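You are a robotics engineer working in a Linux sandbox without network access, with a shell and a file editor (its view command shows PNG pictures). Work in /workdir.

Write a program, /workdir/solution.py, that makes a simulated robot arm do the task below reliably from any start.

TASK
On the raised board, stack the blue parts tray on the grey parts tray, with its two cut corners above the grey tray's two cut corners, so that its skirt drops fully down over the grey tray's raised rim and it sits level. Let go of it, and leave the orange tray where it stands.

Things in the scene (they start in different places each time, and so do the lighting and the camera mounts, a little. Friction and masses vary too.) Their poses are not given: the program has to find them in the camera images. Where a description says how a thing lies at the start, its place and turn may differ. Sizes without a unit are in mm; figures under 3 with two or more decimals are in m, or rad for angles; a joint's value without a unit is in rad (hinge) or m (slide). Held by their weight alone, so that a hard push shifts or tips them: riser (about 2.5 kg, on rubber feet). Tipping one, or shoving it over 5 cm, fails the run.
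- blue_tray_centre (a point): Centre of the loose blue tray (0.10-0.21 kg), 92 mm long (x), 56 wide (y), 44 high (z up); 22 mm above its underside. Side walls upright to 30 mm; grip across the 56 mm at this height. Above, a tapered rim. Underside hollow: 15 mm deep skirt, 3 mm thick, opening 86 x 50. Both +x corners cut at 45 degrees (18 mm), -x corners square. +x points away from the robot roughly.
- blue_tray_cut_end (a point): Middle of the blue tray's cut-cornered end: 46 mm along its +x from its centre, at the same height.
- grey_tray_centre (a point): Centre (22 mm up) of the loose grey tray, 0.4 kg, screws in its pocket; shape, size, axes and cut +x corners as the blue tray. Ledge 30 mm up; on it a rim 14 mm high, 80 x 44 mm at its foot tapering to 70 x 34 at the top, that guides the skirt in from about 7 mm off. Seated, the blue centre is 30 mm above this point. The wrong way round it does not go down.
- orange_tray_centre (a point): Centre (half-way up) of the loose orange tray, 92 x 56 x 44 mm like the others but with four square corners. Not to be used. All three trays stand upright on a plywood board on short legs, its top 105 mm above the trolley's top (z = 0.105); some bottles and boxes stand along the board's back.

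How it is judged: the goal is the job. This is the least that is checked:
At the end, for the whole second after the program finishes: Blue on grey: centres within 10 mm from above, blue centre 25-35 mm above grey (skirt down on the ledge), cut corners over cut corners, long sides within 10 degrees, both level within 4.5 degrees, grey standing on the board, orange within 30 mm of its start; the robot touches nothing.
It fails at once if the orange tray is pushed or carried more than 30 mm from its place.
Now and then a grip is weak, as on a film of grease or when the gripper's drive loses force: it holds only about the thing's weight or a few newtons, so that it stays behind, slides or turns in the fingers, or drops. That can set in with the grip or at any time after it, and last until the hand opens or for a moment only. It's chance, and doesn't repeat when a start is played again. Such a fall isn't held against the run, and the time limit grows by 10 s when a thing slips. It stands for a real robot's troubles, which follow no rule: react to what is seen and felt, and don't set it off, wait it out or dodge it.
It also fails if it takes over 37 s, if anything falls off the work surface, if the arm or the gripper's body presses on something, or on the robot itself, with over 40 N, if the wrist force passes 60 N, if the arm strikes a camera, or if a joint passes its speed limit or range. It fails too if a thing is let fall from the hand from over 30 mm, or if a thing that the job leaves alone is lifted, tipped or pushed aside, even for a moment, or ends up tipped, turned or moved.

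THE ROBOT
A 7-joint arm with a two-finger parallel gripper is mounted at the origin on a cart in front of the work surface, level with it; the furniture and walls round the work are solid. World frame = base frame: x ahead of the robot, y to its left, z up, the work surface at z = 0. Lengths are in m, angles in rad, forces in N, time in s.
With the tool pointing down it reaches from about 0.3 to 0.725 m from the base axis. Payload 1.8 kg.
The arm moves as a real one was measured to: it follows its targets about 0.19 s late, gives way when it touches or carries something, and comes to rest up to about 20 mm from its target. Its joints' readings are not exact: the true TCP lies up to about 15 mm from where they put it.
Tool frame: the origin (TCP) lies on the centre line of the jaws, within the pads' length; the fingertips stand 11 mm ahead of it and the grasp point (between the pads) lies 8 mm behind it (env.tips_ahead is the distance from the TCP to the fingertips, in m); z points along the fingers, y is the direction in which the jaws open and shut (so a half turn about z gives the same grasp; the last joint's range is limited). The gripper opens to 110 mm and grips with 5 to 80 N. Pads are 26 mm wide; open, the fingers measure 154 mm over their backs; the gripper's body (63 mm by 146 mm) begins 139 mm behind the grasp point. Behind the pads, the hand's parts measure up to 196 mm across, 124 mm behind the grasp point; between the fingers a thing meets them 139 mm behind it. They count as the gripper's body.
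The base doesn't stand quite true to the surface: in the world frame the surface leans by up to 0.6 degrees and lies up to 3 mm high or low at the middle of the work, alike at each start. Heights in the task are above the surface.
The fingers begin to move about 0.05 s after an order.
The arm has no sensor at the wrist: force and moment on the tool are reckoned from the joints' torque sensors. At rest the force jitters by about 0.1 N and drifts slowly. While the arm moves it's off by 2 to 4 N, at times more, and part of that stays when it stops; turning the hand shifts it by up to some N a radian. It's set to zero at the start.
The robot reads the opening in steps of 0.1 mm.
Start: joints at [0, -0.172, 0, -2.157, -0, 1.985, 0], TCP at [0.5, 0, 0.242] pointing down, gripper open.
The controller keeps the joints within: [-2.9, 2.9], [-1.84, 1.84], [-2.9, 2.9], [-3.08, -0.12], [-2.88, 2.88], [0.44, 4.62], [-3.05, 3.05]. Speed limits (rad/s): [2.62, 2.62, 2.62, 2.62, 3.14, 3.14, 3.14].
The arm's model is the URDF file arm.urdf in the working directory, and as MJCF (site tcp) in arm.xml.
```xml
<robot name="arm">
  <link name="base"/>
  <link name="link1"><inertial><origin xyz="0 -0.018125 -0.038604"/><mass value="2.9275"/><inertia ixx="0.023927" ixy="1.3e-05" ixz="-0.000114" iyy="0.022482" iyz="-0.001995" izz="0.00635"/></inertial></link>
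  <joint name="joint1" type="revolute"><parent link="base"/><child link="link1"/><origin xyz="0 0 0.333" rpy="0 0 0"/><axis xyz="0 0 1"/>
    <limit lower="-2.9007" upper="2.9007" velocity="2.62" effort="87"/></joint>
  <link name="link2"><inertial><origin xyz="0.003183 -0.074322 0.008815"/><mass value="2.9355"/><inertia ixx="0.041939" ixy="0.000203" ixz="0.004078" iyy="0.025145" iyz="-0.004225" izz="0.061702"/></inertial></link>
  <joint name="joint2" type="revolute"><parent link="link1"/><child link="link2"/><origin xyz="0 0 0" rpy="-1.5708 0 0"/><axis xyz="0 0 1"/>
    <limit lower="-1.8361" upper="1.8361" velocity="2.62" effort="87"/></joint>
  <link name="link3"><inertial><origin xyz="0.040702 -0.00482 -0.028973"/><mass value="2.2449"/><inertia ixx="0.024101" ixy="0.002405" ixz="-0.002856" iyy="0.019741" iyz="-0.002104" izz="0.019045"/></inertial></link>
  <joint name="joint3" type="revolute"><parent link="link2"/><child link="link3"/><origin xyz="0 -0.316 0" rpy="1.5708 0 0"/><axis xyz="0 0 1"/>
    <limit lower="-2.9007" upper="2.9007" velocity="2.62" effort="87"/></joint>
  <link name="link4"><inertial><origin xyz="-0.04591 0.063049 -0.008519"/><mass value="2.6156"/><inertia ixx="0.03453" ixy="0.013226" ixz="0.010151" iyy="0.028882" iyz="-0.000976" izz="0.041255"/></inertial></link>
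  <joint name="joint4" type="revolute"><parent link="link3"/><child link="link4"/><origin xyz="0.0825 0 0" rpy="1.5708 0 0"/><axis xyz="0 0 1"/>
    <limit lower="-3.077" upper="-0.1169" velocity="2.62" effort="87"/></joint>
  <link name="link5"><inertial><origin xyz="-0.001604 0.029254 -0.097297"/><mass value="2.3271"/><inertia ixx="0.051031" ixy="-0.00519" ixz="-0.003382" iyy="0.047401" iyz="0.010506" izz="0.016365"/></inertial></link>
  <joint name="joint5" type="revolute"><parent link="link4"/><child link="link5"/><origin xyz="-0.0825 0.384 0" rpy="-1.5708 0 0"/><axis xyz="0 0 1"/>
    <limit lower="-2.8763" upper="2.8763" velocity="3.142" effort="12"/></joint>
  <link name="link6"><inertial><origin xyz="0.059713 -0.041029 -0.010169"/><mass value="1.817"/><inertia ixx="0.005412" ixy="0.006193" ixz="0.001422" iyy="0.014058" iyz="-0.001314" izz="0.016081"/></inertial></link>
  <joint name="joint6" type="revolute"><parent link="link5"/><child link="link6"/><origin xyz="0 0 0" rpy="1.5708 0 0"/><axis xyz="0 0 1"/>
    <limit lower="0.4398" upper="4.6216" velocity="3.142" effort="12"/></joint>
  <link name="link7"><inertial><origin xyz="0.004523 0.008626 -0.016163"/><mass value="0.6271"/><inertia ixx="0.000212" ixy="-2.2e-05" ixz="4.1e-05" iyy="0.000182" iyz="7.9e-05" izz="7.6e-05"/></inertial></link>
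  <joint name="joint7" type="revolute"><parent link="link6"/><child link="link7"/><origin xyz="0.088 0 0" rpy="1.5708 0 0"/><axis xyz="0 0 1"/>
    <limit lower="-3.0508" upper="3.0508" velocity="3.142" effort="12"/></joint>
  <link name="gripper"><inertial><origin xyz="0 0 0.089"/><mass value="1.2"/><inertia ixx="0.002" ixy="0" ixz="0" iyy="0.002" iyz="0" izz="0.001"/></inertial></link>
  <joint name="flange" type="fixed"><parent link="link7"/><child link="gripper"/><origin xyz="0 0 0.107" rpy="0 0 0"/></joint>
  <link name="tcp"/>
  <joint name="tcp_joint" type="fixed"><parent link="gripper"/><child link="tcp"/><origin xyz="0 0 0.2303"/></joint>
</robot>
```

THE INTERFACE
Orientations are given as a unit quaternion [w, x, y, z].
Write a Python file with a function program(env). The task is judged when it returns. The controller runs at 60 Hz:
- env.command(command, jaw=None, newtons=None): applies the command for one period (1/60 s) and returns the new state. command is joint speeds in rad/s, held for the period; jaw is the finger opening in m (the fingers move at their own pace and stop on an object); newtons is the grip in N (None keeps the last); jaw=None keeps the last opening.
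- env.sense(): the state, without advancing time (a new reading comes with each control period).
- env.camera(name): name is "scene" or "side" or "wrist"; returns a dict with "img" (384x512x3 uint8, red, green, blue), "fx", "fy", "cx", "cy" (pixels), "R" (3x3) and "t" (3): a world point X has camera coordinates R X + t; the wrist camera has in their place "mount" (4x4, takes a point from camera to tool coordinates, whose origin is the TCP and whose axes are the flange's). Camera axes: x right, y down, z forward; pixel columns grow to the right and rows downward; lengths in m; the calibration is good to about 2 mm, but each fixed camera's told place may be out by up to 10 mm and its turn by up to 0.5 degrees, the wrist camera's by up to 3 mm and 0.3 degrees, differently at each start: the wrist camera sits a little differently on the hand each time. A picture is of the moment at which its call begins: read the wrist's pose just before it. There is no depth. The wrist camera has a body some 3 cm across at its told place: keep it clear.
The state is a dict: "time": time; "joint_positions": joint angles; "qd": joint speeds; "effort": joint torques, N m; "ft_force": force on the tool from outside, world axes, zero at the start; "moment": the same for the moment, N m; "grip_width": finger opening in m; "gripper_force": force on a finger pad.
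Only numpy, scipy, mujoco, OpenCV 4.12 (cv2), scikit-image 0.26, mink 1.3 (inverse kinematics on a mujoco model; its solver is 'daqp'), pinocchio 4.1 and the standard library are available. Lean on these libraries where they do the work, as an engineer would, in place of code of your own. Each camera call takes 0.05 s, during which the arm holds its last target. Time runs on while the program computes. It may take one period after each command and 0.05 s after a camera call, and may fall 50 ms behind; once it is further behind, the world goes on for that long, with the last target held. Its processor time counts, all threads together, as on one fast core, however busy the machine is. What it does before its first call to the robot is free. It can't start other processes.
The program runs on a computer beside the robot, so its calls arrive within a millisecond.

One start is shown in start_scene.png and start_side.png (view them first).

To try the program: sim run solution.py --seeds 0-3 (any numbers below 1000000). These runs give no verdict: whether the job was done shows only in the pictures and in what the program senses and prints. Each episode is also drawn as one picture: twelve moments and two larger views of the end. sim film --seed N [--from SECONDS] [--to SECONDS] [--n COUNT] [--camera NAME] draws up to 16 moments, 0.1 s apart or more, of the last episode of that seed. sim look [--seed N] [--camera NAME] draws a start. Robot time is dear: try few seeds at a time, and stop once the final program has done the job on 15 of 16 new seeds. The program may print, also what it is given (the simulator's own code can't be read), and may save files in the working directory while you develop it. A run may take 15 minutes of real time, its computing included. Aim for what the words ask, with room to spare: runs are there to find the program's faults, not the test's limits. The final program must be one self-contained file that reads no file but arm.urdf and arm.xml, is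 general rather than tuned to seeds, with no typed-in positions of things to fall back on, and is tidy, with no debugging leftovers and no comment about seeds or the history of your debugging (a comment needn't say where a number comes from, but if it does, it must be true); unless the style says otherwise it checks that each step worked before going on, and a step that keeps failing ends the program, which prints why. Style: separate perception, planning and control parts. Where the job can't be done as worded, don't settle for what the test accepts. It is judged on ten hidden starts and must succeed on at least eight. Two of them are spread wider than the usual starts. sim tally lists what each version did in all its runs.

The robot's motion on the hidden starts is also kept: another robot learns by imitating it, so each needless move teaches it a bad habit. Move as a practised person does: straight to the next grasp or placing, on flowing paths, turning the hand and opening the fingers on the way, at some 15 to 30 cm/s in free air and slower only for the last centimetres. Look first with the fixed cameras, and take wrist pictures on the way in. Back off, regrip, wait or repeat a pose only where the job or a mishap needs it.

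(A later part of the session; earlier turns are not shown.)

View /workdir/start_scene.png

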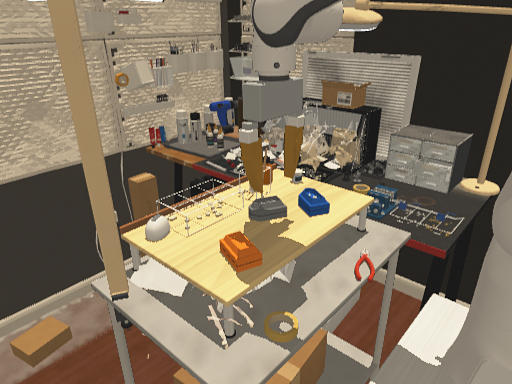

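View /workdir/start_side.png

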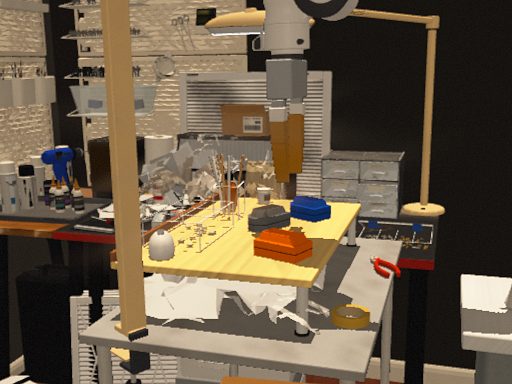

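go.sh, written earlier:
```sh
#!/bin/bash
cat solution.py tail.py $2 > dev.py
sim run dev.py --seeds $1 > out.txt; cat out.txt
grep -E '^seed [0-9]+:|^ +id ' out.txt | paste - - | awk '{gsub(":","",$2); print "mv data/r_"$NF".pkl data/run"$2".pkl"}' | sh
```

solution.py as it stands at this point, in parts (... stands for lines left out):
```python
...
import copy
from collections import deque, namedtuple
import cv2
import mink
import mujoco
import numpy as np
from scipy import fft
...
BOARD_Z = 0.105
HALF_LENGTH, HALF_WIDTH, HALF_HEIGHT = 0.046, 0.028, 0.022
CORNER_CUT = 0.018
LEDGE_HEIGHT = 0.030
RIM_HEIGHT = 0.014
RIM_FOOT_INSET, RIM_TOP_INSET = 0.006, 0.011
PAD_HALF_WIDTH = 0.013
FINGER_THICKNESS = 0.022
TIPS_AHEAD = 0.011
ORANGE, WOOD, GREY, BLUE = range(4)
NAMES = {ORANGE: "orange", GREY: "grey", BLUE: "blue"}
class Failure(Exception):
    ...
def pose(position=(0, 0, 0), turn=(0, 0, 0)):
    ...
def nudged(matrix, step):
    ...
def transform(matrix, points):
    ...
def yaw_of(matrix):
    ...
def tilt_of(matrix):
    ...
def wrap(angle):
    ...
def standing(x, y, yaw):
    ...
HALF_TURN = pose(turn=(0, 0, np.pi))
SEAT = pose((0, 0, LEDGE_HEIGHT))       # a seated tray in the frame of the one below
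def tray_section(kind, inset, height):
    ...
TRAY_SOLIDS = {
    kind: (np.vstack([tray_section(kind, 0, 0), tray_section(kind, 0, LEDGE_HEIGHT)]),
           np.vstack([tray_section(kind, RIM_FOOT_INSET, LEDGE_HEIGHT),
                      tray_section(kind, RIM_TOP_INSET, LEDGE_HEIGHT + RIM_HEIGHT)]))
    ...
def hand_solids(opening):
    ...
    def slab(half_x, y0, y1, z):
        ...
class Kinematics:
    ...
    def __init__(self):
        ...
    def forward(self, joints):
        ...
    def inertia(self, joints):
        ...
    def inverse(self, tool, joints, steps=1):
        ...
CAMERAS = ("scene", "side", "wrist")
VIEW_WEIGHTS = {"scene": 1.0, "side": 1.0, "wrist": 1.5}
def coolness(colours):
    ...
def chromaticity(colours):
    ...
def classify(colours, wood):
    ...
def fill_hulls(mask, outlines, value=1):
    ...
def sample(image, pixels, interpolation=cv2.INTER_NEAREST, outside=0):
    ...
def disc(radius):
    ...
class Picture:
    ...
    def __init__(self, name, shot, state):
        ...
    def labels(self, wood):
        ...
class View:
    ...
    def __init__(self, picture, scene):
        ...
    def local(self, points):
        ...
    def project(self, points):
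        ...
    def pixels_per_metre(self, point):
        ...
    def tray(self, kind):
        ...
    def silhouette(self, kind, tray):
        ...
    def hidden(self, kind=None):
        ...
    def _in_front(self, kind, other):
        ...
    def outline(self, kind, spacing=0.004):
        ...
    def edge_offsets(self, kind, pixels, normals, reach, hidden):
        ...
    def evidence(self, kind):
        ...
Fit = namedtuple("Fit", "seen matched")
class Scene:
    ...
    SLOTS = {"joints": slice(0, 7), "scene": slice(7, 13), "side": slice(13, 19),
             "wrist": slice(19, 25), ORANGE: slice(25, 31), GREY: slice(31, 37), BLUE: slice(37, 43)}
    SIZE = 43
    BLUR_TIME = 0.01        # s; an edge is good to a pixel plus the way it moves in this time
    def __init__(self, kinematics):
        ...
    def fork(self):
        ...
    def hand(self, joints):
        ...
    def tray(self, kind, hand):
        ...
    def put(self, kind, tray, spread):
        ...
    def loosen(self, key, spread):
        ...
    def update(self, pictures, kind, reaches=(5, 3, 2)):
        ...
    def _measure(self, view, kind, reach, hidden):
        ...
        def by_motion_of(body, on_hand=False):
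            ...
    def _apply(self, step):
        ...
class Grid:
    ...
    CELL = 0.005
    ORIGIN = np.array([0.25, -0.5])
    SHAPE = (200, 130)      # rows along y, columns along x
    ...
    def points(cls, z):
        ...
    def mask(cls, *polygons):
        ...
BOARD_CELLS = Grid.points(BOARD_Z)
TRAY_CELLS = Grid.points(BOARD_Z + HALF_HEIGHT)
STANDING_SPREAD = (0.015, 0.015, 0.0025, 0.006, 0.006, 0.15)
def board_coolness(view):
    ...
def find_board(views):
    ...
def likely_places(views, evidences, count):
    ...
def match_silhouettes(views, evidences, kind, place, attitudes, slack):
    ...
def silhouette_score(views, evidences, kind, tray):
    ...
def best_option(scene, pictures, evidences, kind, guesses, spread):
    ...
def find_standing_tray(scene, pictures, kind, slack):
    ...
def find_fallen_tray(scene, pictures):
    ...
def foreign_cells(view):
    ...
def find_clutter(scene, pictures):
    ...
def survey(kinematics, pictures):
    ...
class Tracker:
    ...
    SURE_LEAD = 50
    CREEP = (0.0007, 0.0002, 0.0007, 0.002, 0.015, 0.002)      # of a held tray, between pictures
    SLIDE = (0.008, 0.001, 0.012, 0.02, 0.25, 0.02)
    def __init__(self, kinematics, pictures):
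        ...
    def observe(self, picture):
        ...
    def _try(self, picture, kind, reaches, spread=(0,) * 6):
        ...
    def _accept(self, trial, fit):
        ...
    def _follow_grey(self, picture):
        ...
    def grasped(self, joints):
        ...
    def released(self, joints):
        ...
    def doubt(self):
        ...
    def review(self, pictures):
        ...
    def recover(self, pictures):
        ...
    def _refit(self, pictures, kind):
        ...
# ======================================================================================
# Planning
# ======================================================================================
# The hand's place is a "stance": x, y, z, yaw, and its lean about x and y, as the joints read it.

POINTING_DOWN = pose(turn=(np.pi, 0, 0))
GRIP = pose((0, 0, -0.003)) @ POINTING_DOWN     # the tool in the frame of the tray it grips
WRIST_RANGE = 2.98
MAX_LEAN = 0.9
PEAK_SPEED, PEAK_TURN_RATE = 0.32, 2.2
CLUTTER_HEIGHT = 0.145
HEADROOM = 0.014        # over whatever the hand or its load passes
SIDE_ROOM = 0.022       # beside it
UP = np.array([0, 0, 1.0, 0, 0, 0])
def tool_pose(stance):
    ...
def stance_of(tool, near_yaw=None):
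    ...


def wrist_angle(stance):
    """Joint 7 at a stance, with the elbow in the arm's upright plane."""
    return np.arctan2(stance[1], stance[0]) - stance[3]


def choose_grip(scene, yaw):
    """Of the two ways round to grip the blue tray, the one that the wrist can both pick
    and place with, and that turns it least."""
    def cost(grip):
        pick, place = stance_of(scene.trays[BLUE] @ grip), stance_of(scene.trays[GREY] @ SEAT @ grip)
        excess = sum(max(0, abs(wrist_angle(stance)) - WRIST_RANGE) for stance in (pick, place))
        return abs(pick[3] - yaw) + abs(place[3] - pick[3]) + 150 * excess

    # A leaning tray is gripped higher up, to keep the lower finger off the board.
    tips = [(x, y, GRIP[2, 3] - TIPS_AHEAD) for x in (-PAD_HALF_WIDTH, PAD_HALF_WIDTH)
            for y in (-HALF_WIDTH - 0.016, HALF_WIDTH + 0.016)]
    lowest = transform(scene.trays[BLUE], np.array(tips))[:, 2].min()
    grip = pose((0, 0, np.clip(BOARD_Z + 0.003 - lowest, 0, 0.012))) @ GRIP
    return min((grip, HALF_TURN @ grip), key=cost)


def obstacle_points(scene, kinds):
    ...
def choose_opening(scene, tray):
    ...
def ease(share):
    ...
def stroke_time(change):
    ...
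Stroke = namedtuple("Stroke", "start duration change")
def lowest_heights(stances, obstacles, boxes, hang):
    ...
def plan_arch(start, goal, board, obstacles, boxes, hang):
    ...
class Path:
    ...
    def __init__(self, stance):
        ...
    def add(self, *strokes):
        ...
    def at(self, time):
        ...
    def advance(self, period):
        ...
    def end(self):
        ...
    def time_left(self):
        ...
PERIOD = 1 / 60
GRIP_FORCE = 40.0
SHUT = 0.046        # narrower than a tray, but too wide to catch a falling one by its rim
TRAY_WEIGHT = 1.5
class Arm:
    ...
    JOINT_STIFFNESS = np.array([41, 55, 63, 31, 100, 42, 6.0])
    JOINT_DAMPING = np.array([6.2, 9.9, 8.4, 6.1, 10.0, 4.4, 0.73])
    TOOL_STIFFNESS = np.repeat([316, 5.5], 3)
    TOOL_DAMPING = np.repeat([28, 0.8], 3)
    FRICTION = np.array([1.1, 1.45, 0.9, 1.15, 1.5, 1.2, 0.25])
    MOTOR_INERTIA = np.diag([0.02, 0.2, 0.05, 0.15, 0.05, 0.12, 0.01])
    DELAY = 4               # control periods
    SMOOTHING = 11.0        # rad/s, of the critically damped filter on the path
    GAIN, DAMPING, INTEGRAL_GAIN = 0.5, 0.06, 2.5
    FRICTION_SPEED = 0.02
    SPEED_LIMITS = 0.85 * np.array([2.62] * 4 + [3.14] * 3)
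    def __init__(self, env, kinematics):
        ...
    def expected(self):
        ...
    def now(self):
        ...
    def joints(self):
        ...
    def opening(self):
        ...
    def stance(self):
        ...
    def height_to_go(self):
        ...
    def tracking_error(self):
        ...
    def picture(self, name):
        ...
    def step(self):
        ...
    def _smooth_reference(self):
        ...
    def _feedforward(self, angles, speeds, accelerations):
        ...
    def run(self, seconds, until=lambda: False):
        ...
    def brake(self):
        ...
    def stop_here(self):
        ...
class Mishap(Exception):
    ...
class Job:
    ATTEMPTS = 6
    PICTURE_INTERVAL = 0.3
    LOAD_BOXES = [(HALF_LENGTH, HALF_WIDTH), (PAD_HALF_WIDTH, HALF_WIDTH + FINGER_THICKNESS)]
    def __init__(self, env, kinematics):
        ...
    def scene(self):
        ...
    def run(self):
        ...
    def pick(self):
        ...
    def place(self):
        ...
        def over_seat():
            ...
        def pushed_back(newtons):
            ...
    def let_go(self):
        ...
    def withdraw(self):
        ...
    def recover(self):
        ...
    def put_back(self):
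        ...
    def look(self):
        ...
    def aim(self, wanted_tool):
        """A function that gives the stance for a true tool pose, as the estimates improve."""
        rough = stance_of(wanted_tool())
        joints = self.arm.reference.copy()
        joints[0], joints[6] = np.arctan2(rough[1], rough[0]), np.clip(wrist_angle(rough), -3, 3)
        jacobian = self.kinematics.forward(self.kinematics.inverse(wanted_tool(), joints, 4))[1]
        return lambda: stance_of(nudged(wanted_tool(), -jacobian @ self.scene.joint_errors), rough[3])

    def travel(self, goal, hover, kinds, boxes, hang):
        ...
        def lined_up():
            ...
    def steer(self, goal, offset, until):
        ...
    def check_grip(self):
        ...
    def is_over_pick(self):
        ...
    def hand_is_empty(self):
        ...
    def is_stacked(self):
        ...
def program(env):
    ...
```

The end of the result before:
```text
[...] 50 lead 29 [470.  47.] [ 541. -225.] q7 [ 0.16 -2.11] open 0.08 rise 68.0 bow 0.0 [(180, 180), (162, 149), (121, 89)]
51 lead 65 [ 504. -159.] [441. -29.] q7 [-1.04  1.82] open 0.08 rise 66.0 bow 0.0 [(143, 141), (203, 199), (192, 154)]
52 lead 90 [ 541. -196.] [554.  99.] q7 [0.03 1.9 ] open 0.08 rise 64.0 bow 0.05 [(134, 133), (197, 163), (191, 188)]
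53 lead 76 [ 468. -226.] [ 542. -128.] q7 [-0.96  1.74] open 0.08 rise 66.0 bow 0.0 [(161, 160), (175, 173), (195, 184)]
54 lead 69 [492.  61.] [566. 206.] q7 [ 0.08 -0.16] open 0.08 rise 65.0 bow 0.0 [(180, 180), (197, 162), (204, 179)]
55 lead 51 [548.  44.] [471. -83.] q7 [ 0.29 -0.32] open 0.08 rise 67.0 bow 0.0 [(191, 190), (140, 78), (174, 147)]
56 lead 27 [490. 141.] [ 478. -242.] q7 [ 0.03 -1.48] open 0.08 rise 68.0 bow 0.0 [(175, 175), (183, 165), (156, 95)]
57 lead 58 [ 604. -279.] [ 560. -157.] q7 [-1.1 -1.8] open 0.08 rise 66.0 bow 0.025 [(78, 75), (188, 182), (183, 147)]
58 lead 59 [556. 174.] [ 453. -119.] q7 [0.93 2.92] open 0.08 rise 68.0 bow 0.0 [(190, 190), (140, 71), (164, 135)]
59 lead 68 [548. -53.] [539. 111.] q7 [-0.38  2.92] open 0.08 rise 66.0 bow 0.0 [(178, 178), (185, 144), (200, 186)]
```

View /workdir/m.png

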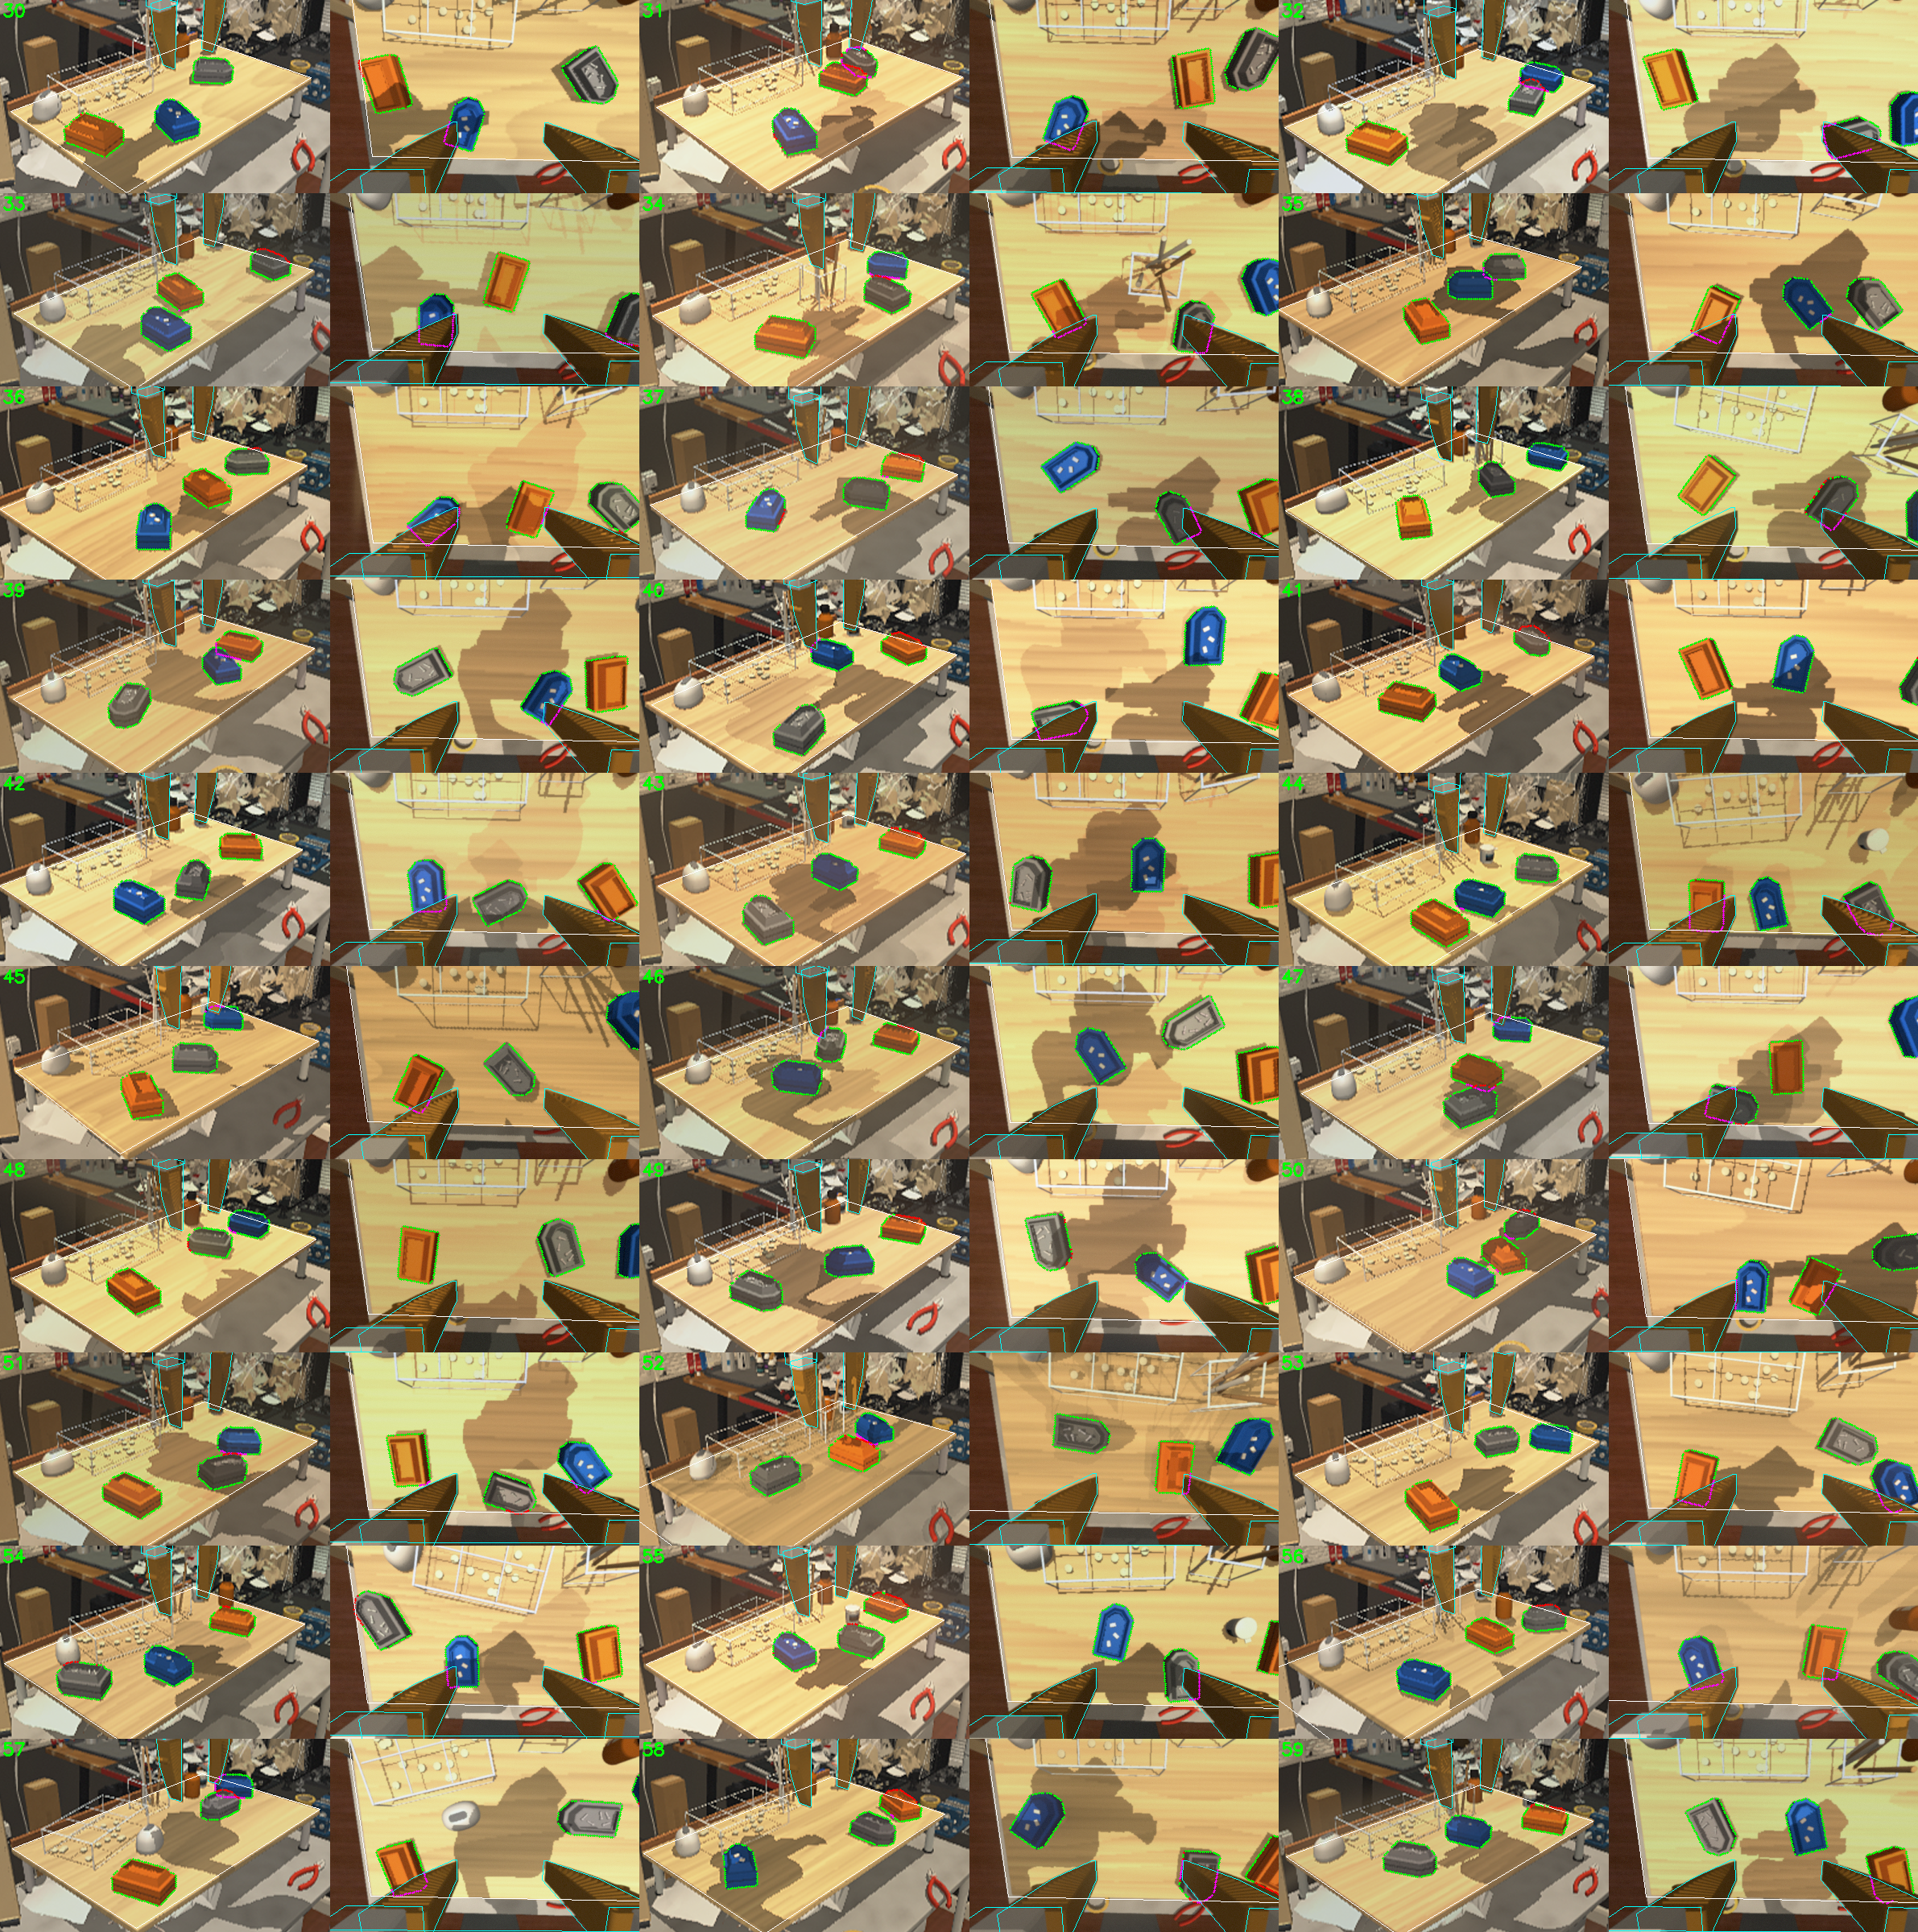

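```bash
cd /workdir; python - <<'E'
s=open('solution.py').read()
def rep(a,b):
    global s
    assert a in s,a
    s=s.replace(a,b)
rep("WRIST_RANGE = 2.98","WRIST_RANGE = 3.0")
rep('''def choose_grip(scene, yaw):
    """Of the two ways round to grip the blue tray, the one that the wrist can both pick
    and place with, and that turns it least."""''','''def within_wrist_range(stance):
    angle = wrist_angle(stance)
    return stance + np.array([0, 0, 0, angle - np.clip(angle, -WRIST_RANGE, WRIST_RANGE), 0, 0])


def choose_grip(scene, yaw):
    """Of the two ways round to grip the blue tray, the one that turns the wrist least and
    leaves it the range to place. Picking a little askew is harmless: the jaws square the tray."""''')
rep('''        excess = sum(max(0, abs(wrist_angle(stance)) - WRIST_RANGE) for stance in (pick, place))
''','''        excess = max(0, abs(wrist_angle(place)) - WRIST_RANGE)
''')
rep("rough = stance_of(wanted_tool())","rough = within_wrist_range(stance_of(wanted_tool()))")
rep("np.clip(wrist_angle(rough), -3, 3)","wrist_angle(rough)")
rep("self.kinematics.inverse(wanted_tool(), joints, 4)","self.kinematics.inverse(tool_pose(rough), joints, 4)")
rep('''        return lambda: stance_of(nudged(wanted_tool(), -jacobian @ self.scene.joint_errors), rough[3])
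''','''
        def goal():
            as_read = nudged(wanted_tool(), -jacobian @ self.scene.joint_errors)
            return within_wrist_range(stance_of(as_read, rough[3]))

        return goal
''')
open('solution.py','w').write(s)
E
./go.sh 31,32,34,41,52,57,58 | grep -v -E '__init__| id '; python audit.py 31 32 34 41 52 57 58
```

View /workdir/m.png

```text
seed 31: ran (11.68 s, 0.43 s of it while the program computed)
  peaks (forces smoothed over 0.04 s; joint_speed as a share of its limit): {'wrist_N': 6.29, 'joint_speed': 0.65}
  printed:
      [pick 3.50] rel [ 217.3 -264.8  -31.1    0.1    0.4  178.6] F [-1.4 -1.4  1.3] err [ 0.7 -1.3 -0.2] w 53.9
      [place 3.70] rel [ 218.  -264.9  -29.9    0.2    0.5  178.5] F [-1.4 -1.9  0.6] err [ 0.8 -1.2  0.2] w 55.1
    3.7 s: the grip has gone weak
      [put_back 4.95] rel [ 217.7 -265.6  -27.2    0.3    0.6  178.3] F [-1.8 -2.3  0.7] err [ 1.3 -0.7  3.3] w 55.2
      [recover 5.40] rel [ 219.1 -264.4  -30.3    0.8   -1.   178.9] F [-1.3 -3.1  1.1] err [-1.3  0.4 -1.1] w 80.0
      [is_stacked 5.40] rel [ 219.1 -264.4  -30.3    0.8   -1.   178.9] F [-1.3 -3.1  1.1] err [-1.3  0.4 -1.1] w 80.0
      [pick 5.93] rel [ 219.1 -264.4  -30.3    0.8    0.3  178.6] F [-1.3 -2.7  1. ] err [-1.3  0.4 -1.6] w 53.6
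      [place 9.33] rel [-0.9  0.8  1.9  0.4  0.3 -0.2] F [-1.1  0.5  4.3] err [ 0.1 -1.   1. ] w 53.5
      [is_stacked 10.18] rel [-1.2  0.5  1.2  0.6  0.  -0. ] F [ 0.1 -0.1 -0.6] err [0.3 0.1 1.1] w 79.7
    the blue tray sits on the grey tray
seed 32: ran (9.55 s, 0.37 s of it while the program computed)
  peaks (forces smoothed over 0.04 s; joint_speed as a share of its limit): {'wrist_N': 7.39, 'joint_speed': 0.66}
  printed:
      [pick 2.66] rel [111.9   5.7 -28.9  -0.1  -0.3  83.8] F [-0.8  0.   0.3] err [ 0.8  1.1 -0.1] w 53.9
      [place 2.84] rel [114.4   5.3 -27.3  -0.3   0.3  83.6] F [-0.9  0.1  0.3] err [0.9 1.  0.5] w 55.1
    2.8 s: the grip has gone weak
      [put_back 4.09] rel [116.4   5.3 -25.8  -0.6   0.1  83.8] F [-0.8  0.6  0.5] err [ 1.5 -0.9  2.4] w 55.5
      [recover 4.56] rel [116.9   4.1 -29.    1.6   3.3  83. ] F [-1.1 -1.1  0.7] err [-1.7  0.7 -0.8] w 80.0
      [is_stacked 4.56] rel [116.9   4.1 -29.    1.6   3.3  83. ] F [-1.1 -1.1  0.7] err [-1.7  0.7 -0.8] w 80.0
      [pick 5.07] rel [114.4   4.4 -29.   -1.    1.   83.4] F [-0.3 -1.   0.5] err [-1.9  0.7 -1.2] w 53.7
      [place 7.23] rel [ 0.8 -1.5  0.5 -0.3 -0.  -1.5] F [-3.1  0.6  3.8] err [-1.1 -1.2 -1.9] w 53.6
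      [is_stacked 8.10] rel [ 2.3  0.1 -0.2  0.8  0.2 -0.5] F [-1.9  0.1  0. ] err [-0.3 -1.   1.1] w 80.0
    the blue tray sits on the grey tray
seed 34: ran (7.07 s, 0.21 s of it while the program computed)
  peaks (forces smoothed over 0.04 s; joint_speed as a share of its limit): {'wrist_N': 10.32, 'joint_speed': 0.48}
  printed:
      [pick 2.89] rel [  91.2 -116.4  -28.9   -0.2   -0.    35.5] F [-0.2  1.3  0.5] err [-0.2 -0.6 -0. ] w 54.0
      [place 4.67] rel [-1.4 -1.9  1.3 -0.4  0.3 -0.1] F [-1.8  0.1  7.1] err [-1.8 -1.1 -1.6] w 53.9
      [is_stacked 5.54] rel [-0.9 -1.6  0.6 -0.4  0.2 -0.3] F [ 1.   0.2 -0.4] err [0.  0.1 1.2] w 80.0
    the blue tray sits on the grey tray
seed 41: ran (9.58 s, 0.17 s of it while the program computed)
  peaks (forces smoothed over 0.04 s; joint_speed as a share of its limit): {'wrist_N': 7.1, 'joint_speed': 0.66}
  printed:
      [pick 3.70] rel [  72.6 -233.8  -31.3   -0.2    0.6 -166.3] F [-0.7 -1.   0.3] err [ 0.1 -0.6  0.4] w 53.8
      [place 7.27] rel [-0.1 -0.6  2.6  0.1 -0.1 -0.4] F [-1.8  0.3  4.7] err [0.1 0.6 0.6] w 53.8
      [is_stacked 8.13] rel [-1.1  1.1  0.   0.6  0.2 -0.4] F [-0.5 -0.9  0. ] err [0.4 0.5 0.9] w 80.0
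    the blue tray sits on the grey tray
seed 52: ran (8.19 s, 0.14 s of it while the program computed)
  peaks (forces smoothed over 0.04 s; joint_speed as a share of its limit): {'wrist_N': 5.42, 'joint_speed': 0.66}
  printed:
      [pick 2.33] rel [293.3  31.7 -28.1   0.1   0.   77.4] F [ 0.4  0.6 -0.2] err [ 0.  -0.9  0.2] w 53.9
      [place 5.86] rel [-0.7 -0.4  1.5  0.1 -0.3 -0.3] F [-2.  -0.5  3.8] err [-0.3  0.8  0.6] w 53.9
      [is_stacked 6.74] rel [-0.1 -0.1  0.7  0.4 -0.1  0.3] F [-0.2  0.5 -0.5] err [ 0.2 -0.6  0.7] w 70.0
    the blue tray sits on the grey tray
seed 57: ran (7.08 s, 0.1 s of it while the program computed)
  peaks (forces smoothed over 0.04 s; joint_speed as a share of its limit): {'wrist_N': 5.57, 'joint_speed': 0.46}
  printed:
      [pick 2.88] rel [-118.3  -49.6  -28.9   -0.2    0.   -48.9] F [ 0.9 -0.8  1.5] err [ 0.1 -1.   0.2] w 53.9
      [place 4.78] rel [ 2.5  0.6  0.1  0.1 -0.1  0.2] F [ 0.4 -0.6  5.1] err [-0.4  2.5 -0.8] w 53.9
      [is_stacked 5.63] rel [ 1.3 -0.  -0.3 -0.3  0.  -0.1] F [ 2.9 -1.5  0.5] err [0.2 0.5 0.9] w 80.0
    the blue tray sits on the grey tray
seed 58: ran (7.62 s, 0.22 s of it while the program computed)
  peaks (forces smoothed over 0.04 s; joint_speed as a share of its limit): {'wrist_N': 5.48, 'joint_speed': 0.59}
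  printed:
      [pick 2.30] rel [ -91.2 -297.4  -31.2    0.1    0.1  146. ] F [-1.9  0.3  1.4] err [ 0.4 -0.1  0.2] w 53.9
      [place 5.30] rel [ 0.2 -0.2  1.3 -0.1 -0.3 -0.3] F [-3.6  7.1  5.7] err [-0.1  0.2  0.4] w 53.9
      [is_stacked 6.17] rel [-1.5 -0.3  0.4  0.1  0.2 -0.6] F [-2.4  6.4  1.1] err [0.1 0.5 1. ] w 80.0
    the blue tray sits on the grey tray
seed 31 drawn, picture: /workdir/pics/film_86_31.png
seed 32 drawn, picture: /workdir/pics/film_86_32.png
seed 34 drawn, picture: /workdir/pics/film_86_34.png
seed 41 drawn, picture: /workdir/pics/film_86_41.png
seed 52 drawn, picture: /workdir/pics/film_86_52.png
seed 57 drawn, picture: /workdir/pics/film_86_57.png
seed 58 drawn, picture: /workdir/pics/film_86_58.png
7 run
31 pick@rim [ 2.6 -0.3] 0.4 tips_min 9.6 | place@rim [-1.0  1.4] -0.1 | grey moved [0.3 2.4 0.5] orange [1.3 1.0 0.5] misses 0
32 pick@rim [-0.6 -7.4] -0.2 tips_min 9.5 | place@rim [-1.2 -3.1] -1.4 | grey moved [ 0.9  3.4 -0.5] orange [-0.1  0.1 -0.1] misses 0
34 pick@rim [ 0.9 -1.9] -0.2 tips_min 9.0 | place@rim [-3.6 -1.9] -0.0 | grey moved [1.0 1.6 0.6] orange [-0.2 -0.1  0.1] misses 0
41 pick@rim [1.8 0.0] 0.1 tips_min 9.2 | place@rim [ 0.0 -0.6] -0.4 | grey moved [ 2.4  3.6 -0.1] orange [-0.9 -0.3  0.9] misses 0
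52 pick@rim [0.7 0.2] 0.1 tips_min 9.2 | place@rim [-0.5 -1.4] -0.3 | grey moved [ 0.1  1.4 -0.3] orange [-0.3  0.7 -0.2] misses 0
57 pick@rim [ 0.6 -2.5] -0.1 tips_min 9.1 | place@rim [3.2 2.8] 0.3 | grey moved [2.8 3.8 0.4] orange [-0.1 -0.2 -0.1] misses 0
58 pick@rim [ 2.7 -0.1] 0.1 tips_min 9.1 | place@rim [ 1.7 -0.2] -0.4 | grey moved [ 1.5 -0.3  0.0] orange [0.6 0.2 0.3] misses 0
```

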